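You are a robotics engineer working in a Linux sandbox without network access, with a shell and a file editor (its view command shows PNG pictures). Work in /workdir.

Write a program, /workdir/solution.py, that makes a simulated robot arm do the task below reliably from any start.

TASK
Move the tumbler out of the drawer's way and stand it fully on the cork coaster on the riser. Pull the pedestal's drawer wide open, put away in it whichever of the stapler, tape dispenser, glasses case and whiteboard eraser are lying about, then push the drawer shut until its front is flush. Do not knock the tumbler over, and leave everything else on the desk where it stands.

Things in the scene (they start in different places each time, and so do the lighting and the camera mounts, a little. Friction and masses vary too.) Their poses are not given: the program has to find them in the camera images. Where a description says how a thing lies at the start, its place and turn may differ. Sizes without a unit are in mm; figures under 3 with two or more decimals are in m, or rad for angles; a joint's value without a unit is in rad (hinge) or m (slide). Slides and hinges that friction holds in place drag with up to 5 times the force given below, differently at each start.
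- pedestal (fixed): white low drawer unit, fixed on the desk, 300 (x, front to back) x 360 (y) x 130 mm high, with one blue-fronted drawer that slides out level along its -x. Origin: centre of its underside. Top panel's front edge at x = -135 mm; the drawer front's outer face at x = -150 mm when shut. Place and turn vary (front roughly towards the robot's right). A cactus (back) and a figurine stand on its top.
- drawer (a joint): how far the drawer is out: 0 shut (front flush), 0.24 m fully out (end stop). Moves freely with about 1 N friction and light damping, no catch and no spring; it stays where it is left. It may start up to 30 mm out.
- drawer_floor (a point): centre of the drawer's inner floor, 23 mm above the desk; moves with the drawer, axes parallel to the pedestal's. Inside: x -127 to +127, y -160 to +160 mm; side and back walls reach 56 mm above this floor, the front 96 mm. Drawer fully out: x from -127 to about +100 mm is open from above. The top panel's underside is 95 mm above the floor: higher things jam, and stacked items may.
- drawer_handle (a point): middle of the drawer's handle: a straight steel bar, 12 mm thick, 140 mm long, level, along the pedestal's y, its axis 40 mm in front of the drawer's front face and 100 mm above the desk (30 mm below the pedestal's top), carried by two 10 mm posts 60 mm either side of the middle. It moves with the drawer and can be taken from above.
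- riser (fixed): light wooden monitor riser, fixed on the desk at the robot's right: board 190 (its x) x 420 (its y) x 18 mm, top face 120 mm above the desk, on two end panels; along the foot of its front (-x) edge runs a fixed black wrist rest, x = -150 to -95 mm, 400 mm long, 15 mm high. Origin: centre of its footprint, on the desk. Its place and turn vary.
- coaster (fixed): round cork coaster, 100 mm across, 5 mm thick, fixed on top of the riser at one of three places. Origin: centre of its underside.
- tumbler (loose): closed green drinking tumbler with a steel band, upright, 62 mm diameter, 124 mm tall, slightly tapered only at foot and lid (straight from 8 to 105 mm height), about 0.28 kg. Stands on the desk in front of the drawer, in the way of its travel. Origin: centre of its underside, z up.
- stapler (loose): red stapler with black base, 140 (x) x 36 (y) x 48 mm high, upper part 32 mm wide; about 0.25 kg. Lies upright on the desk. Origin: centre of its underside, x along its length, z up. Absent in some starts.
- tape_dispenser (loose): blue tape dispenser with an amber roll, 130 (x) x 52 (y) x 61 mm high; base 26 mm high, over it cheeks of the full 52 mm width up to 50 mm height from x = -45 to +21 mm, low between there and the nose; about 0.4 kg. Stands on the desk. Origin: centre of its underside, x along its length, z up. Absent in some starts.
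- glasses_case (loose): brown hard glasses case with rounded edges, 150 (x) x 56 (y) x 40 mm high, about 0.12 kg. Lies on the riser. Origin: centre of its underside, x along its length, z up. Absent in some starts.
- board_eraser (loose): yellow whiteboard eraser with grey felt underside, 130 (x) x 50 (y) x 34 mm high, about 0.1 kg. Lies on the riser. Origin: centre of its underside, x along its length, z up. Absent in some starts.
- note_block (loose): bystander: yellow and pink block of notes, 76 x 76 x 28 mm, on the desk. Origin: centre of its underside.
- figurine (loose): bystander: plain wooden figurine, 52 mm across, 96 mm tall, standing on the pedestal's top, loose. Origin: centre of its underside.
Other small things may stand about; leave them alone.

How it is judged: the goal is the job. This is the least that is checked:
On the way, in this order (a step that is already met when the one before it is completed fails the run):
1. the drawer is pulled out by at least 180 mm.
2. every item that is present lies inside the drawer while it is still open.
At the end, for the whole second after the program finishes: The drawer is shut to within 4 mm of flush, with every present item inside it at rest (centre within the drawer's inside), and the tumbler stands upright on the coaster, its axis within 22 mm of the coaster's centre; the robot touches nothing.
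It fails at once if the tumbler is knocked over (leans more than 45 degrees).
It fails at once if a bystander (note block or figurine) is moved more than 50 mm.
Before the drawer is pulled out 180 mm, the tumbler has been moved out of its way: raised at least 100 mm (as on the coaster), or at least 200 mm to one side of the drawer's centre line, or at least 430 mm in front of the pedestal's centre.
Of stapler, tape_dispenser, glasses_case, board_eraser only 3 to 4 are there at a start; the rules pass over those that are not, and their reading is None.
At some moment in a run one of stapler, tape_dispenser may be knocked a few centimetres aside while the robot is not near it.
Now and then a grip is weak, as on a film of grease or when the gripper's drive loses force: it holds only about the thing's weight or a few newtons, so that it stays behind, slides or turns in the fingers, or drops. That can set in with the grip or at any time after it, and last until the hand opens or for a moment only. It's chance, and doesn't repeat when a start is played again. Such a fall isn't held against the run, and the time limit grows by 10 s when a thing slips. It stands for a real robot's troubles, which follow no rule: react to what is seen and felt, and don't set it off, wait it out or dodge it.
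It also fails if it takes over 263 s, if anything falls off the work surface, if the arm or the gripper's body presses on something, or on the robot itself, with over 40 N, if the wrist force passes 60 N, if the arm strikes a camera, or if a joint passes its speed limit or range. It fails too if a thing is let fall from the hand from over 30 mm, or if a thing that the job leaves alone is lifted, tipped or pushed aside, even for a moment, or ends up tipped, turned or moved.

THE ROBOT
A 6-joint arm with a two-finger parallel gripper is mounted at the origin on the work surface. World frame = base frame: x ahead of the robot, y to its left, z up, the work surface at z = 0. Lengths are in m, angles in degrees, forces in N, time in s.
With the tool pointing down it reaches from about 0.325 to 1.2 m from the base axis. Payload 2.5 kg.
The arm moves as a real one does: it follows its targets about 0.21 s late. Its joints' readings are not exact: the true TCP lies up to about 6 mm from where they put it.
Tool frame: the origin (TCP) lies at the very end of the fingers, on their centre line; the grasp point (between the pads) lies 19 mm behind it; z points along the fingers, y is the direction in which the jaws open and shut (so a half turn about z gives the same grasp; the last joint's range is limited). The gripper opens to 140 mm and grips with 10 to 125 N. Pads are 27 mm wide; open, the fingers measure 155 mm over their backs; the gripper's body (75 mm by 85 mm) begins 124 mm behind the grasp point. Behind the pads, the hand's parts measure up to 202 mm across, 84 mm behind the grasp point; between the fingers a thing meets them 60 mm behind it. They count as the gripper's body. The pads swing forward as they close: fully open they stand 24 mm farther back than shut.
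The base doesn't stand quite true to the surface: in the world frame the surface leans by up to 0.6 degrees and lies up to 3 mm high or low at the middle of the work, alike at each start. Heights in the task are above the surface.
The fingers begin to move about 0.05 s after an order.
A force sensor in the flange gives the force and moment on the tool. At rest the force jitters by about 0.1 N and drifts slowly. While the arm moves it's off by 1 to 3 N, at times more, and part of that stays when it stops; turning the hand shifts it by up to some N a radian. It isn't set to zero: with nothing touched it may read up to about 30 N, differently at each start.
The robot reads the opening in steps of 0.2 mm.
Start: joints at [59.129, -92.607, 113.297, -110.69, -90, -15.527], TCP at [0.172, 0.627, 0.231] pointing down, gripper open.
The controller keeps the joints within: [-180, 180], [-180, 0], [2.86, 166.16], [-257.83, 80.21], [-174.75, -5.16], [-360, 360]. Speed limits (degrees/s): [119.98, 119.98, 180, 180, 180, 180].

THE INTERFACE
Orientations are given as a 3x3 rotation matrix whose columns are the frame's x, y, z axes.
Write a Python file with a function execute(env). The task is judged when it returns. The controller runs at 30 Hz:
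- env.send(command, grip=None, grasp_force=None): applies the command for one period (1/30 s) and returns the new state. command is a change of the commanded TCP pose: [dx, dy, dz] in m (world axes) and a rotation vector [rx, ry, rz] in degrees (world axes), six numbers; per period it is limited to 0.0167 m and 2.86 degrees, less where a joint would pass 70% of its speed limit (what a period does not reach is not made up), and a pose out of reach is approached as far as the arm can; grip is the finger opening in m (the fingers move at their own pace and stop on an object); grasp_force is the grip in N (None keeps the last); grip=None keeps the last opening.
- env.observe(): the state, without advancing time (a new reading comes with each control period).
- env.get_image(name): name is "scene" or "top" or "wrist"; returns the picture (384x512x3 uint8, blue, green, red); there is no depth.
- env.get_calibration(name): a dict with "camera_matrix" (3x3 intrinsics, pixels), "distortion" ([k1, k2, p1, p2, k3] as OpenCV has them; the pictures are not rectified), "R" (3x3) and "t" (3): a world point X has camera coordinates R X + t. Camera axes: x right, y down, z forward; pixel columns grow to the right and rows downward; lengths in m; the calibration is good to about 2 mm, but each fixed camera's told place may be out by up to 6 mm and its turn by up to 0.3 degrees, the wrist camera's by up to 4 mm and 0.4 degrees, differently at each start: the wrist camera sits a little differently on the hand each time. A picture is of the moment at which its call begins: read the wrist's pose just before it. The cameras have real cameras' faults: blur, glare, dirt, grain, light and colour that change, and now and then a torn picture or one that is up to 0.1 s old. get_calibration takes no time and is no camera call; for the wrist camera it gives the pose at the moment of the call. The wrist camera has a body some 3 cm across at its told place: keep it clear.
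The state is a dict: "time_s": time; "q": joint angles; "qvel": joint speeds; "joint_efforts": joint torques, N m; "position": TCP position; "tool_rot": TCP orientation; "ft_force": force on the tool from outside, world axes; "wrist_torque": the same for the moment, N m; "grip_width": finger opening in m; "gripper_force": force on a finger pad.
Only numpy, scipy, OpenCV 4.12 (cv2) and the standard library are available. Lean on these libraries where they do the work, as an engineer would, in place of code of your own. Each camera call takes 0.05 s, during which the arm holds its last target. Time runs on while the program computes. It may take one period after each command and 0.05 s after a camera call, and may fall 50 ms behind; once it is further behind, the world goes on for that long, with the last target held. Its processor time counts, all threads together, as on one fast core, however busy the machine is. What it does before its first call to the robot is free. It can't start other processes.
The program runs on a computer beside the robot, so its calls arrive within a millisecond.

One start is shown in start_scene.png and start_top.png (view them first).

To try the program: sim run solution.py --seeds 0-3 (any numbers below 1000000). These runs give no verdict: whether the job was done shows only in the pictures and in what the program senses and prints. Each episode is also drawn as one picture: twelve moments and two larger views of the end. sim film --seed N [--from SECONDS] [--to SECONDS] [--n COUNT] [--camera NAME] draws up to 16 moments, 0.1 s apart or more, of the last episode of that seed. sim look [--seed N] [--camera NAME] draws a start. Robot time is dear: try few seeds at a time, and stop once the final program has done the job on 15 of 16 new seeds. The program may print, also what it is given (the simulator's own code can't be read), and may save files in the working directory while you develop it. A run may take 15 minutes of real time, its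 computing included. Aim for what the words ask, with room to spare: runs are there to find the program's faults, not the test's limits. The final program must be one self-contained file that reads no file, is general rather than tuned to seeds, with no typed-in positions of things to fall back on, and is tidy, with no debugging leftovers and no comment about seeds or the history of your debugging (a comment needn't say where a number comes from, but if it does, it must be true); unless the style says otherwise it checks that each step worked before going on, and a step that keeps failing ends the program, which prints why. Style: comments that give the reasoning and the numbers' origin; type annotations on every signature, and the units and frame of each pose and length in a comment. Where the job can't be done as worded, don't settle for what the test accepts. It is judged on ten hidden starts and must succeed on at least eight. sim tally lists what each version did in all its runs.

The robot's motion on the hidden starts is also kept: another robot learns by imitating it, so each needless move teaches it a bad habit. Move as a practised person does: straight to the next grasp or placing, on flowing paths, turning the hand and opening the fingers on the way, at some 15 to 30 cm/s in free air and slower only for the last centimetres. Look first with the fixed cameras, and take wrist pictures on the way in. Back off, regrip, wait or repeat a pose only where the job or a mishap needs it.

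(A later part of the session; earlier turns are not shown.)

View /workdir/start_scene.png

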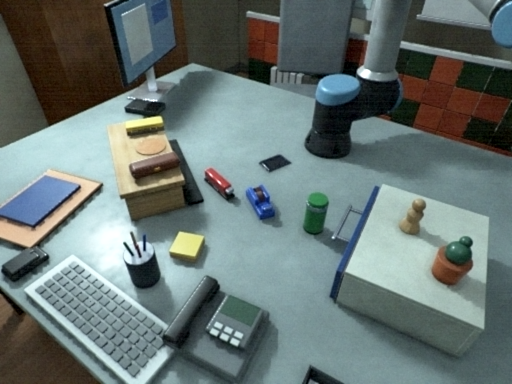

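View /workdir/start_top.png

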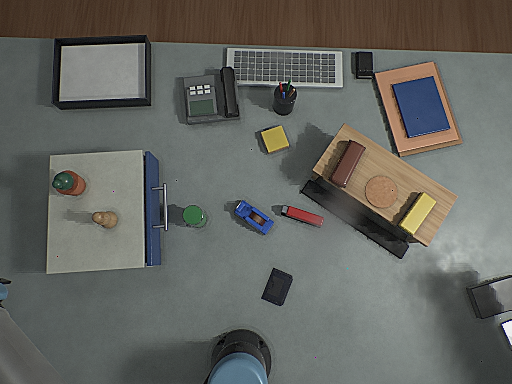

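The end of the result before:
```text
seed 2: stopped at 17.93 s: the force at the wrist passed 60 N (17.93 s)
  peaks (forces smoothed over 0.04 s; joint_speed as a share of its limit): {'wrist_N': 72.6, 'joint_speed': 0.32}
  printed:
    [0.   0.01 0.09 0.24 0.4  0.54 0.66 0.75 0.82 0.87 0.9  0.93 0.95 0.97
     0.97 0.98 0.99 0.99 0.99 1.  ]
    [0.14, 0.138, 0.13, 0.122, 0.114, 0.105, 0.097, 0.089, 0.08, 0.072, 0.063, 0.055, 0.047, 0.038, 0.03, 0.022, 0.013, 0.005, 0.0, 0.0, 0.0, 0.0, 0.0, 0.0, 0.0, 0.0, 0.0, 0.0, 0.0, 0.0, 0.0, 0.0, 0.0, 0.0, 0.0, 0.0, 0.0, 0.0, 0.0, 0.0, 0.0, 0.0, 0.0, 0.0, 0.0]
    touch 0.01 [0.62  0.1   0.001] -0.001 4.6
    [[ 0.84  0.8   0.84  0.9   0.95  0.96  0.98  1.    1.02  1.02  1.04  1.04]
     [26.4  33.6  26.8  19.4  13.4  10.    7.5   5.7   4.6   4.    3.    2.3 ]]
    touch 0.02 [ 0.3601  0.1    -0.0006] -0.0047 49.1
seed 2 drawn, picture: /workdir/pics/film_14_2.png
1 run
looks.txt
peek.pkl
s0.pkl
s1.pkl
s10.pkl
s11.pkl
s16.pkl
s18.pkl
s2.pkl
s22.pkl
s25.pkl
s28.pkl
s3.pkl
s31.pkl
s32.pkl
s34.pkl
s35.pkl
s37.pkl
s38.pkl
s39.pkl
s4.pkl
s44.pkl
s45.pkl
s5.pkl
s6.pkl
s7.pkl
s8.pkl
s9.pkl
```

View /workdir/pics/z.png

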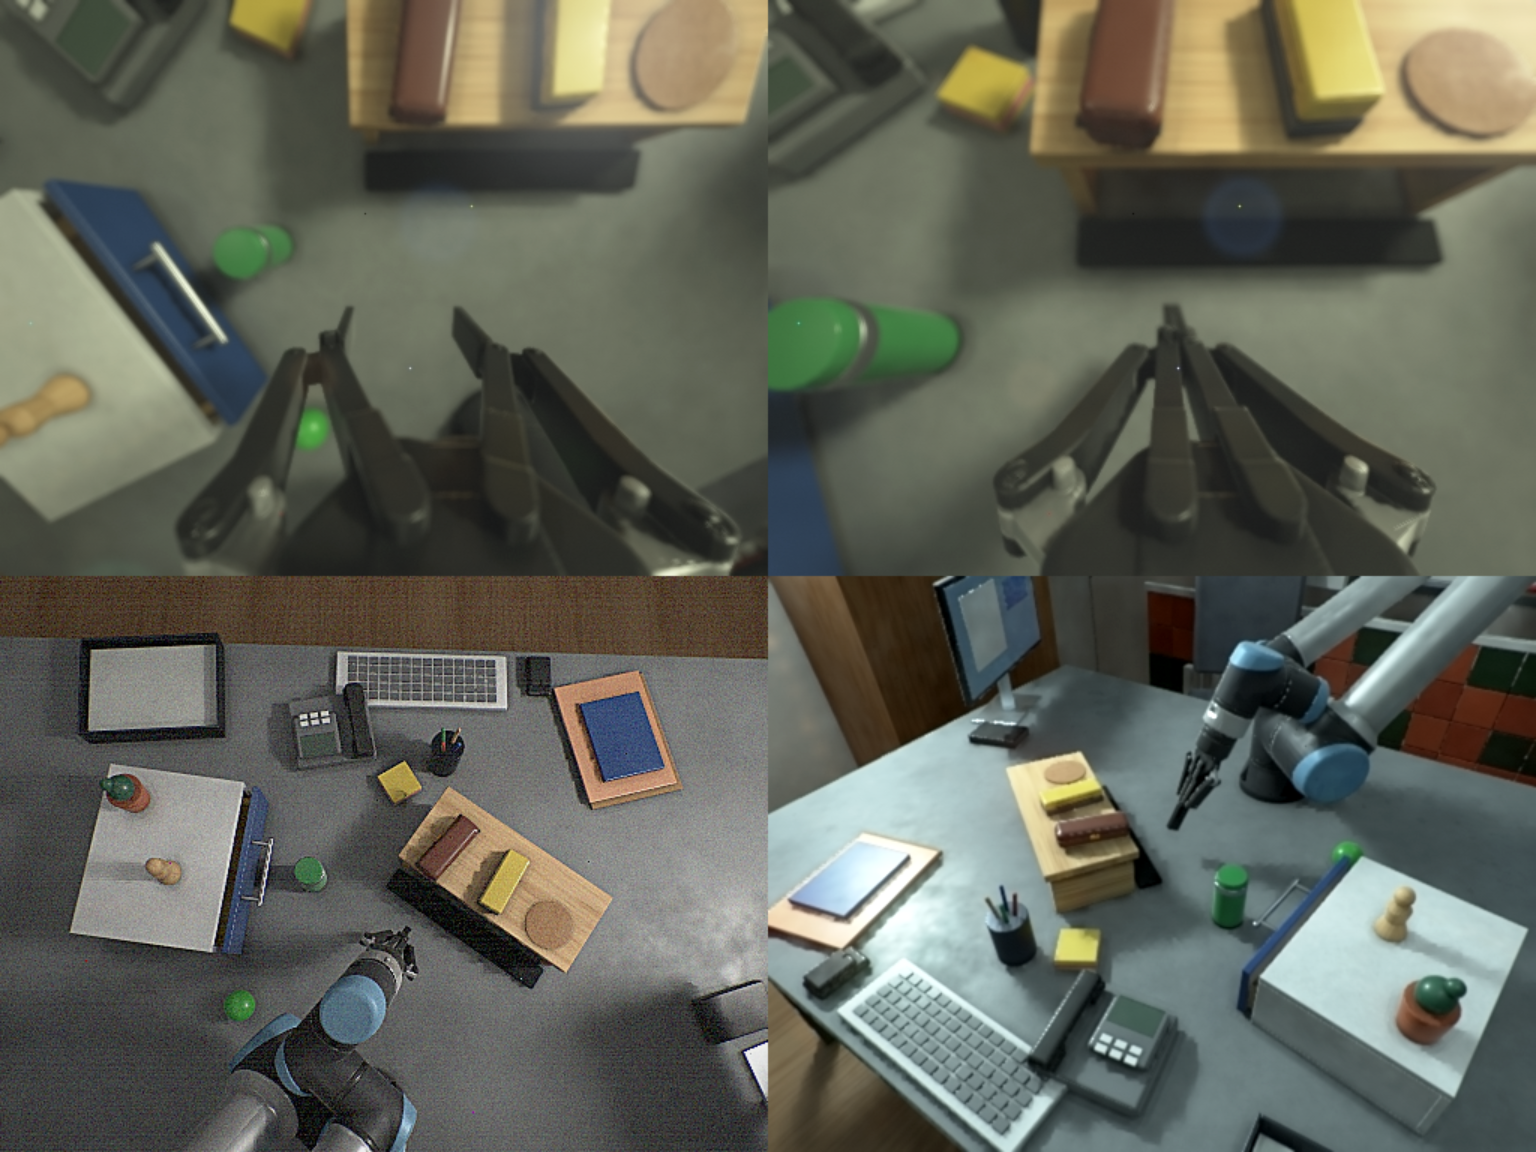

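```bash
cd /workdir; cat > dev/p1.py <<'E'
"""Tidy the desk: tumbler onto the coaster, loose items into the drawer, drawer shut.

Things are found by colour and size in the fixed cameras, then located to a few
millimetres by fitting their outlines to wrist pictures taken on the way in.

Units and frames: lengths in m, angles in rad, forces in N, times in s, unless a
comment says otherwise. A pose is (x, y, z, yaw) in the world frame. For a thing it
is the centre of its underside and the heading of its x axis. For the hand, which
always points down, it is the TCP and the heading of the tool's x axis.
"""
from __future__ import annotations

from dataclasses import dataclass, replace
from itertools import product
from typing import Any, Callable, Iterable, Sequence

import cv2
import numpy as np
from numpy.typing import ArrayLike
from scipy.ndimage import gaussian_filter1d
from scipy.optimize import least_squares
from scipy.spatial.transform import Rotation

Array = np.ndarray


class StepFailed(Exception):
    """A step cannot be completed; the message says why."""


# ---------------------------------------------------------------- geometry

def turn(yaw: float) -> Array:
    """Rotation matrix about the vertical."""
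    c, s = np.cos(yaw), np.sin(yaw)
    return np.array([[c, -s, 0.0], [s, c, 0.0], [0.0, 0.0, 1.0]])


def to_world(pose: Array, points: ArrayLike) -> Array:
    """Points given in the frame of `pose`, in the world frame."""
    return np.asarray(points) @ turn(pose[3]).T + pose[:3]


def to_local(pose: Array, points: ArrayLike) -> Array:
    """World points, in the frame of `pose`."""
    return (np.asarray(points) - pose[:3]) @ turn(pose[3])


def shifted(pose: Array, x: float = 0.0, y: float = 0.0, z: float = 0.0, yaw: float = 0.0) -> Array:
    """`pose` moved along its own axes and turned."""
    return np.append(to_world(pose, (x, y, z)), pose[3] + yaw)


def at_height(pose: Array, z: float) -> Array:
    """`pose` at world height z."""
    return np.array([pose[0], pose[1], z, pose[3]])


def facing(pose: Array, yaw: float) -> Array:
    """`pose`, turned by the half turns that bring its heading nearest to `yaw`."""
    return shifted(pose, yaw=np.pi * round((yaw - pose[3]) / np.pi))


def box(length: float, width: float, low: float, high: float) -> Array:
    """Corners of a box centred on the z axis, between two heights."""
    return np.array(list(product((-length / 2, length / 2), (-width / 2, width / 2), (low, high))))


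def cylinder(diameter: float, low: float, high: float) -> Array:
    """Points on both rims of a cylinder about the z axis."""
    angles = np.linspace(0, 2 * np.pi, 24, endpoint=False)
    return np.array([(diameter / 2 * np.cos(a), diameter / 2 * np.sin(a), z)
                     for a in angles for z in (low, high)])


@dataclass(frozen=True, eq=False)
class Kind:
    """What a thing looks like. Lengths in m, in the thing's own frame."""
    name: str
    size: tuple[float, float, float]    # bounding box: length (x), width (y), height
    colour: tuple[float, float, float]  # weights on log blue, green, red that make it stand out
    hull: Array                         # points whose convex hull is its coloured part


@dataclass(eq=False)
class Thing:
    """A thing of some kind at a world pose."""
    kind: Kind
    pose: Array


# Weights that sum to zero make a score that shade does not change, and that a colour
# cast only offsets. WHITE is the red channel alone: the blue front is dark in it.
GREEN = YELLOW = (-0.5, 1.0, -0.5)
BLUE = (1.0, 0.0, -1.0)
RED = (0.0, -1.0, 1.0)
BROWN = (0.4, -1.0, 0.6)
WOOD = (-1.0, 0.0, 1.0)
CORK = (-0.3, -1.0, 1.0)  # redder and a little darker than the wood about it
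WHITE = (0.0, 0.0, 1.0)

# Sizes are the task's; the coloured parts within them are measured from pictures.
TUMBLER = Kind("tumbler", (0.062, 0.062, 0.124), GREEN,
               np.vstack([cylinder(0.062, 0.006, 0.105), cylinder(0.058, 0.105, 0.124)]))
COASTER = Kind("coaster", (0.100, 0.100, 0.005), CORK, cylinder(0.100, 0.0, 0.005))
RISER = Kind("riser", (0.190, 0.420, 0.120), WOOD, box(0.190, 0.420, 0.102, 0.120))
PANEL = Kind("pedestal", (0.285, 0.360, 0.130), WHITE, box(0.285, 0.360, 0.129, 0.130))
FRONT = Kind("drawer front", (0.015, 0.356, 0.119), BLUE, box(0.015, 0.356, 0.006, 0.119))
NOTES = Kind("note block", (0.076, 0.076, 0.028), WOOD, box(0.076, 0.076, 0.014, 0.028))
STAPLER = Kind("stapler", (0.140, 0.036, 0.048), RED, box(0.124, 0.032, 0.025, 0.048))
TAPE = Kind("tape dispenser", (0.130, 0.052, 0.061), BLUE,
            np.vstack([box(0.130, 0.052, 0.0, 0.026), box(0.066, 0.052, 0.026, 0.050)]))
CASE = Kind("glasses case", (0.150, 0.056, 0.040), BROWN,
            np.vstack([box(0.150, 0.056, 0.010, 0.030), box(0.140, 0.040, 0.0, 0.040)]))
ERASER = Kind("eraser", (0.130, 0.050, 0.034), YELLOW, box(0.130, 0.050, 0.010, 0.032))


# ---------------------------------------------------------------- vision

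class View:
    """A rectified picture with the pose of the camera that took it."""

    def __init__(self, image: Array, calibration: dict[str, Any]) -> None:
        matrix = np.asarray(calibration["camera_matrix"], float)
        image = cv2.undistort(image, matrix, np.asarray(calibration["distortion"], float))
        # The 15 grey levels keep the grain in dark places from passing for colour.
        self.log = np.log(cv2.GaussianBlur(image.astype(np.float32), (0, 0), 0.7) + 15)
        self.projection = matrix @ np.column_stack([calibration["R"], calibration["t"]])
        self.focal = matrix[0, 0]
        self.usable = np.pad(np.ones(np.subtract(image.shape[:2], 8), np.uint8), 4)

    def project(self, points: Array) -> Array:
        """Pixels (column, row) of world points."""
        rays = points @ self.projection[:, :3].T + self.projection[:, 3]
        return rays[:, :2] / np.maximum(rays[:, 2:], 0.01)

    def pixels_per_metre(self, point: Array) -> float:
        """The picture's scale at a world point."""
        return self.focal / max(self.projection[2] @ np.append(point, 1.0), 0.05)

    def hide(self, points: Array) -> None:
        """Keep outline fits off the pixels that the hull of these world points covers."""
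        hull = cv2.convexHull(self.project(points).round().astype(np.int32))
        cv2.fillConvexPoly(self.usable, hull, 0)
        cv2.polylines(self.usable, [hull], True, 0, 7)

    def score(self, colour: Sequence[float]) -> Array:
        """How much each pixel has of a colour."""
        return cv2.transform(self.log, np.array([colour], np.float32))


def sample(image: Array, pixels: Array) -> Array:
    """The image's values at a 2-d array of (column, row) positions."""
    return cv2.remap(image, pixels.astype(np.float32), None, cv2.INTER_LINEAR,
                     borderMode=cv2.BORDER_REPLICATE)


def search(view: View, kind: Kind, centre: Array, radius: float,
           allowed: Callable[[Array], Array] | None = None,
           patch: tuple[float, float] | None = None) -> tuple[Array, float]:
    """Rough world pose of the patch that looks most like `kind`, and its contrast.

    Looks within `radius` of the world point `centre` for a thing standing at that
    point's height. `allowed` says which world points may be its centre, and `patch`
    replaces its length and width as seen. The contrast is that of the weakest of the
    four sides, so longer or wider things of the same colour score nothing.
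    """
    cell, rim = 0.004, 3  # m a cell, about a pixel of the fixed cameras; cells in a side strip
    nx, ny = (int(s / cell / 2) * 2 + 1 for s in patch or np.ptp(kind.hull, axis=0)[:2])
    dx, dy = nx // 2 + rim, ny // 2 + rim
    half = int(radius / cell)
    edge = max(dx, dy) + rim
    steps = np.arange(-half, half + 1) * cell
    grid = np.stack([*np.meshgrid(steps, steps), np.zeros((steps.size,) * 2)], axis=-1)
    mask = np.linalg.norm(grid, axis=-1) <= radius
    if allowed:
        mask &= allowed(grid.reshape(-1, 3) + centre[:3]).reshape(mask.shape)
    score = view.score(kind.colour)
    level = kind.hull[:, 2].mean()

    def window(image: Array, x: int = 0, y: int = 0) -> Array:
        return image[edge + y:edge + y + steps.size, edge + x:edge + x + steps.size]

    best = (np.append(centre[:3], 0.0), 0.0)
    for yaw in np.linspace(0, np.pi, max(18, max(nx, ny) // 3), endpoint=False):
        # A plan view turned by yaw, in which the thing would be an upright rectangle.
        frame = np.append(centre[:3], yaw)
        corner = to_world(frame, (-(half + edge) * cell, -(half + edge) * cell, level))
        plane = np.vstack([np.column_stack([turn(yaw)[:, :2] * cell, corner]), (0, 0, 1)])
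        plan = cv2.warpPerspective(score, view.projection @ plane, (steps.size + 2 * edge,) * 2,
                                   flags=cv2.INTER_LINEAR | cv2.WARP_INVERSE_MAP,
                                   borderMode=cv2.BORDER_REPLICATE)
        ends, sides = cv2.blur(plan, (rim, ny)), cv2.blur(plan, (nx, rim))
        around = np.maximum(np.maximum(window(ends, x=dx), window(ends, x=-dx)),
                            np.maximum(window(sides, y=dy), window(sides, y=-dy)))
        spin = cv2.getRotationMatrix2D((half, half), np.degrees(yaw), 1.0)
        _, contrast, _, (i, j) = cv2.minMaxLoc(window(cv2.blur(plan, (nx, ny))) - around,
                                               cv2.warpAffine(mask.astype(np.uint8), spin, mask.shape))
        if contrast > best[1]:
            best = (shifted(frame, steps[i], steps[j]), contrast)
    return best


def outline(view: View, thing: Thing) -> tuple[Array, Array]:
    """80 points on a thing's silhouette (its own frame) and their outward normals (picture)."""
    pixels = view.project(to_world(thing.pose, thing.kind.hull))
    ring = cv2.convexHull(pixels.astype(np.float32), returnPoints=False)[:, 0]
    ring = np.append(ring, ring[0])
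    edges = np.diff(pixels[ring], axis=0)
    lengths = np.linalg.norm(edges, axis=1) + 1e-9
    along = np.interp((np.arange(80) + 0.5) / 80 * lengths.sum(),
                      np.append(0, np.cumsum(lengths)), np.arange(ring.size))
    index, share = along.astype(int), (along % 1)[:, None]
    points = (1 - share) * thing.kind.hull[ring[index]] + share * thing.kind.hull[ring[index + 1]]
    return points, (edges[:, ::-1] * (1, -1) / lengths[:, None])[index]


def find_edges(view: View, thing: Thing, reach: float) -> tuple[Array, Array, Array]:
    """Where the thing's colour ends, within `reach` (m) of its expected outline.

    Returns outline points (thing's frame), their normals and the edge pixels found.
    """
    points, normals = outline(view, thing)
    world = to_world(thing.pose, points)
    span = int(reach * view.pixels_per_metre(world.mean(axis=0))) + 3
    offsets = np.arange(-span, span + 0.1, 0.25)
    lines = view.project(world)[:, None] + offsets[:, None] * normals[:, None]
    fall = -gaussian_filter1d(sample(view.log, lines) @ thing.kind.colour, 3, order=1, mode="nearest")
    usable = sample(view.usable, lines)
    # Of two like edges the nearer wins; one far weaker than the others is grain.
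    peak = np.argmax(fall * usable * np.exp(-0.5 * (offsets / span) ** 2), axis=1)
    rows = np.arange(len(points))
    strength = fall[rows, peak] * usable[rows, peak] * usable[:, offsets.size // 2]
    keep = strength > max(0.2 * np.percentile(strength, 85), 1e-3)
    return points[keep], normals[keep], lines[rows, peak][keep]


def fit(views: Sequence[View], thing: Thing, reach: float = 0.012) -> tuple[Array, float]:
    """Slide and turn a thing until its outline lies on the colour edges in the views.

    Returns its world pose and the share of the outline that has an edge within 1.5 px.
    """
    start = thing.pose
    change = np.zeros(3)  # world x and y, and yaw

    def moved(by: Array) -> Array:
        return start + (by[0], by[1], 0.0, by[2])

    def misses(by: Array) -> Array:
        gaps = [np.sum((view.project(to_world(moved(by), points)) - pixels) * normals, axis=1)
                for view, (points, normals, pixels) in zip(views, edges)]
        # The last three terms hold still what the outline leaves free, like a disc's yaw.
        return np.concatenate([*gaps, by / (0.01, 0.01, 0.1)])

    for share in (1.0, 0.5, 0.2):
        edges = [find_edges(view, Thing(thing.kind, moved(change)), reach * share) for view in views]
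        change = least_squares(misses, change, loss="soft_l1", f_scale=0.7,
                               x_scale=(0.01, 0.01, 0.1), max_nfev=8).x
    return moved(change), np.sum(np.abs(misses(change)[:-3]) < 1.5) / (80 * len(views))
E
cat > dev/t1.py <<'E'
import sys,pickle,glob,time; sys.path.insert(0,'dev')
from p1 import *
cv2.setNumThreads(1)
np.set_printoptions(precision=3,suppress=True,linewidth=200)
S=sorted(int(f[6:-4]) for f in glob.glob('data/s*.pkl'))
tiles=[]
for s in S:
    d=pickle.load(open(f'data/s{s}.pkl','rb')); t0=time.time()
    im={n:np.median(d[n],0).astype('uint8') for n in('top','scene')}
    top,scene=[View(im[n],d[n+'_cal']) for n in('top','scene')]
    out=[];T=[]
    def go(k,c,r,al=None,patch=None,views=None,yaw=None):
        p,con=search(top,k,np.array(c),r,al,patch)
        if yaw is not None:p=facing(p,yaw)
        q,qq=fit(views or [top,scene],Thing(k,p)); c2=search(scene,k,q,0.012)[1]
        out.append(f'{k.name[:4]} {con:.2f}/{c2:.2f}/{qq:.2f}');T.append(Thing(k,q));return q
    ri=go(RISER,[.55,-.35,0],.35,yaw=0,views=[top])
    fr=go(FRONT,[.55,.3,0],.35,patch=(.04,.35),views=[top],yaw=1.57)
    pa,q=fit([top,scene],Thing(PANEL,shifted(fr,.165)),.02);T.append(Thing(PANEL,pa))
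    l=to_local(fr,pa[:3]);out.append(f'pan {q:.2f} out {l[0]*1e3-150:.0f} y {l[1]*1e3:.0f} a {np.degrees(pa[3]-fr[3]):.1f}')
    go(TUMBLER,shifted(fr,-.16),.17)
    onr=lambda p:np.all(np.abs(to_local(ri,p)[:,:2])<(.06,.18),1)
    for k in(CASE,ERASER):go(k,at_height(ri,.12),.2,onr)
    its=[t for t,o in zip(T[-2:],out[-2:]) if float(o.split()[1].split('/')[0])>.1]
    go(COASTER,at_height(ri,.12),.2,lambda p:onr(p)&np.all([np.abs(to_local(t.pose,p)[:,1])>.075 for t in its],0),patch=(.085,.085))
    def desk(p):
        a=to_local(ri,p);b=to_local(fr,p)
        return ((a[:,0]<-.12)|(a[:,1]>.22))&(b[:,0]<-.04)
    for k in(STAPLER,TAPE,NOTES):go(k,[.55,0,0],.42,desk)
    print(s,' | '.join(out),f'{time.time()-t0:.2f}')
    big=cv2.resize(im['top'],None,fx=2,fy=2,interpolation=cv2.INTER_CUBIC)
    for t in T:
        h=cv2.convexHull(((top.project(to_world(t.pose,t.kind.hull))*2+.5)*16).astype('int32'));cv2.polylines(big,[h],True,(255,0,255),1,cv2.LINE_AA,4)
    tiles.append(cv2.putText(cv2.resize(big[170:600,60:960],None,fx=.72,fy=.72,interpolation=cv2.INTER_AREA),str(s),(5,20),0,.7,(0,0,255),2))
tiles+= [tiles[0]*0]*(30-len(tiles))
for k in range(2):cv2.imwrite(f'pics/o{k}.png',np.vstack([np.hstack(tiles[k*15+r*3:k*15+r*3+3]) for r in range(5)]))
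E
python3 dev/t1.py
```

View /workdir/pics/o0.png

View /workdir/pics/o1.png

```text
0 rise 0.28/0.17/0.95 | draw 0.22/0.00/0.99 | pan 0.42 out 20 y 17 a 0.0 | tumb 0.26/0.09/0.84 | glas 0.09/0.07/0.77 | eras 0.22/0.09/0.74 | coas 0.16/0.12/0.64 | stap 0.60/0.44/0.93 | tape 0.47/0.30/0.66 | note 0.64/0.39/0.96 0.34
1 rise 0.38/0.19/0.95 | draw 0.21/0.07/0.97 | pan 0.62 out 2 y -0 a 0.0 | tumb 0.29/0.07/0.78 | glas 0.15/0.06/0.71 | eras 0.23/0.09/0.80 | coas 0.10/0.12/0.86 | stap 0.64/0.25/0.83 | tape 0.42/0.16/0.79 | note 0.59/0.31/0.91 0.35
2 rise 0.36/0.16/0.96 | draw 0.24/0.05/0.93 | pan 0.72 out 17 y 8 a 0.0 | tumb 0.30/0.07/0.94 | glas 0.13/0.09/0.81 | eras 0.19/0.09/0.94 | coas 0.10/0.09/0.78 | stap 0.04/0.00/0.56 | tape 0.12/0.09/0.46 | note 0.69/0.34/0.81 0.34
3 rise 0.17/0.18/0.90 | draw 0.27/0.13/0.97 | pan 0.97 out 4 y 2 a 0.2 | tumb 0.35/0.07/0.96 | glas 0.10/0.07/0.66 | eras 0.16/0.08/0.91 | coas 0.18/0.21/0.66 | stap 0.69/0.51/0.93 | tape 0.43/0.19/0.84 | note 0.67/0.37/0.96 0.34
4 rise 0.21/0.12/0.95 | draw 0.32/0.01/0.97 | pan 0.58 out 17 y 7 a 0.7 | tumb 0.29/0.05/1.00 | glas 0.02/0.01/0.20 | eras 0.19/0.09/0.97 | coas 0.11/0.15/1.00 | stap 0.70/0.46/0.94 | tape 0.44/0.31/0.96 | note 0.58/0.40/1.00 0.33
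5 rise 0.34/0.13/0.97 | draw 0.21/0.01/0.97 | pan 0.86 out -0 y 3 a 0.4 | tumb 0.36/0.09/0.99 | glas 0.14/0.06/0.58 | eras 0.20/0.08/0.85 | coas 0.07/0.06/0.88 | stap 0.69/0.27/0.86 | tape 0.41/0.10/0.72 | note 0.60/0.23/0.88 0.32
6 rise 0.39/0.21/0.93 | draw 0.22/0.02/0.95 | pan 0.74 out 30 y 0 a -0.1 | tumb 0.29/0.08/0.94 | glas 0.12/0.07/0.72 | eras 0.22/0.13/0.99 | coas 0.07/0.08/0.97 | stap 0.06/0.03/0.23 | tape 0.44/0.18/0.94 | note 0.70/0.46/1.00 0.31
7 rise 0.29/0.20/0.93 | draw 0.29/0.16/0.99 | pan 0.72 out 9 y 3 a -0.2 | tumb 0.33/0.08/0.97 | glas 0.09/0.06/0.68 | eras 0.22/0.12/0.84 | coas 0.15/0.18/0.54 | stap 0.73/0.42/0.91 | tape 0.49/0.30/0.91 | note 0.67/0.37/0.90 0.33
8 rise 0.29/0.12/0.93 | draw 0.23/0.19/0.96 | pan 0.73 out 24 y 1 a 0.1 | tumb 0.32/0.08/0.96 | glas 0.09/0.07/0.54 | eras 0.23/0.05/0.89 | coas 0.15/0.18/0.58 | stap 0.73/0.43/0.81 | tape 0.10/0.12/0.38 | note 0.61/0.33/1.00 0.29
9 rise 0.21/0.13/0.94 | draw 0.16/0.14/0.96 | pan 0.86 out 22 y 16 a 0.2 | tumb 0.28/0.09/0.91 | glas 0.12/0.06/0.75 | eras 0.01/0.01/0.45 | coas 0.02/0.09/0.79 | stap 0.51/0.26/0.84 | tape 0.43/0.28/0.68 | note 0.58/0.25/1.00 0.31
10 rise 0.35/0.20/0.96 | draw 0.24/0.01/0.94 | pan 0.74 out 17 y 4 a 0.2 | tumb 0.31/0.08/0.93 | glas 0.12/0.07/0.76 | eras 0.17/0.09/0.96 | coas 0.05/0.08/0.75 | stap 0.05/0.00/0.36 | tape 0.42/0.14/0.89 | note 0.59/0.34/0.94 0.29
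11 rise 0.22/0.12/0.96 | draw 0.05/0.00/0.64 | pan 0.29 out 1 y -27 a 0.4 | tumb 0.11/0.08/0.97 | glas 0.02/0.00/0.38 | eras 0.15/0.09/0.87 | coas 0.09/0.15/0.98 | stap 0.49/0.45/0.89 | tape 0.35/0.18/0.88 | note 0.38/0.36/0.93 0.32
16 rise 0.36/0.09/0.99 | draw 0.19/0.10/0.94 | pan 0.83 out 24 y -2 a 0.2 | tumb 0.32/0.03/0.87 | glas 0.15/0.03/0.76 | eras 0.24/0.05/0.81 | coas 0.05/0.04/0.39 | stap 0.76/0.15/0.91 | tape 0.49/0.01/0.94 | note 0.52/0.20/0.74 0.30
18 rise 0.33/0.05/0.94 | draw 0.28/0.00/0.93 | pan 0.99 out 29 y 0 a -0.1 | tumb 0.32/0.05/0.94 | glas 0.15/0.06/0.86 | eras 0.15/0.01/0.92 | coas 0.10/0.17/0.86 | stap 0.63/0.30/0.91 | tape 0.07/0.01/0.47 | note 0.60/0.32/0.97 0.32
22 rise 0.34/0.15/0.96 | draw 0.20/0.02/0.97 | pan 0.63 out 17 y 7 a 0.2 | tumb 0.29/0.09/0.95 | glas 0.14/0.06/0.72 | eras 0.17/0.11/0.82 | coas 0.09/0.07/0.92 | stap 0.64/0.55/0.93 | tape 0.43/0.30/0.84 | note 0.66/0.33/0.97 0.32
25 rise 0.38/0.11/1.00 | draw 0.18/0.00/0.97 | pan 1.00 out -1 y -0 a -0.0 | tumb 0.30/0.04/1.00 | glas 0.02/0.01/0.42 | eras 0.18/0.03/0.84 | coas 0.10/0.08/0.98 | stap 0.72/0.18/0.94 | tape 0.46/0.06/0.81 | note 0.56/0.26/1.00 0.34
28 rise 0.37/0.20/1.00 | draw 0.27/0.18/0.97 | pan 0.71 out -2 y -1 a -0.1 | tumb 0.28/0.06/0.99 | glas 0.13/0.08/0.82 | eras 0.12/0.07/0.94 | coas 0.07/0.06/0.97 | stap 0.06/0.01/0.34 | tape 0.43/0.14/0.91 | note 0.63/0.44/1.00 0.35
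31 rise 0.31/0.14/0.97 | draw 0.27/0.01/0.97 | pan 0.53 out 17 y 17 a 0.3 | tumb 0.30/0.08/0.84 | glas 0.13/0.06/0.74 | eras 0.15/0.07/0.82 | coas 0.08/0.08/0.97 | stap 0.75/0.51/0.94 | tape 0.24/0.29/0.48 | note 0.69/0.41/0.91 0.36
32 rise 0.25/0.20/0.94 | draw 0.20/0.02/0.99 | pan 0.41 out 12 y 7 a 0.0 | tumb 0.29/0.11/0.86 | glas 0.05/0.03/0.74 | eras 0.17/0.07/0.80 | coas 0.06/0.08/0.66 | stap 0.52/0.39/0.93 | tape 0.07/0.02/0.54 | note 0.62/0.38/0.99 0.36
34 rise 0.30/0.20/0.97 | draw 0.16/0.01/0.97 | pan 0.93 out 15 y 2 a 0.1 | tumb 0.33/0.09/0.96 | glas 0.12/0.09/0.77 | eras 0.19/0.08/0.83 | coas 0.07/0.08/1.00 | stap 0.06/0.00/0.39 | tape 0.49/0.19/0.93 | note 0.42/0.28/0.86 0.35
35 rise 0.34/0.10/0.96 | draw 0.17/0.00/0.99 | pan 0.55 out -2 y 7 a -0.1 | tumb 0.19/0.06/0.95 | glas 0.01/0.02/0.39 | eras 0.20/0.08/0.94 | coas 0.10/0.14/1.00 | stap 0.69/0.40/0.87 | tape 0.53/0.37/0.80 | note 0.61/0.31/1.00 0.34
37 rise 0.11/0.05/0.40 | draw 0.14/0.11/0.21 | pan 0.19 out 12 y 7 a -1.6 | tumb 0.28/0.12/0.94 | glas 0.08/0.10/0.74 | eras 0.13/0.10/0.77 | coas 0.18/0.24/0.54 | stap 0.64/0.41/0.88 | tape 0.20/0.21/0.26 | note 0.26/0.39/0.41 0.34
38 rise 0.35/0.05/0.95 | draw 0.31/0.07/0.97 | pan 0.21 out 23 y 7 a -0.9 | tumb 0.27/0.02/0.91 | glas 0.15/0.02/0.61 | eras 0.23/0.00/0.59 | coas 0.09/0.03/0.79 | stap 0.75/0.09/0.86 | tape 0.50/0.05/0.74 | note 0.66/0.34/0.76 0.34
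39 rise 0.26/0.14/0.99 | draw 0.25/0.08/0.97 | pan 0.85 out 19 y -1 a -0.0 | tumb 0.15/0.09/0.93 | glas 0.11/0.05/0.79 | eras 0.15/0.07/0.93 | coas 0.10/0.00/0.71 | stap 0.34/0.48/0.84 | tape 0.38/0.20/0.92 | note 0.29/0.32/0.86 0.34
44 rise 0.37/0.20/0.97 | draw 0.19/0.09/0.97 | pan 0.96 out 4 y 1 a 0.0 | tumb 0.28/0.03/0.94 | glas 0.10/0.04/0.48 | eras 0.20/0.08/0.97 | coas 0.09/0.10/0.49 | stap 0.65/0.41/0.88 | tape 0.32/0.08/0.87 | note 0.60/0.32/0.94 0.31
45 rise 0.27/0.14/0.89 | draw 0.16/0.20/0.96 | pan 0.54 out 17 y 12 a 0.2 | tumb 0.33/0.14/0.86 | glas 0.16/0.09/0.75 | eras 0.14/0.11/0.81 | coas 0.10/0.10/0.93 | stap 0.67/0.55/0.84 | tape 0.37/0.57/0.59 | note 0.66/0.54/0.93 0.34
```

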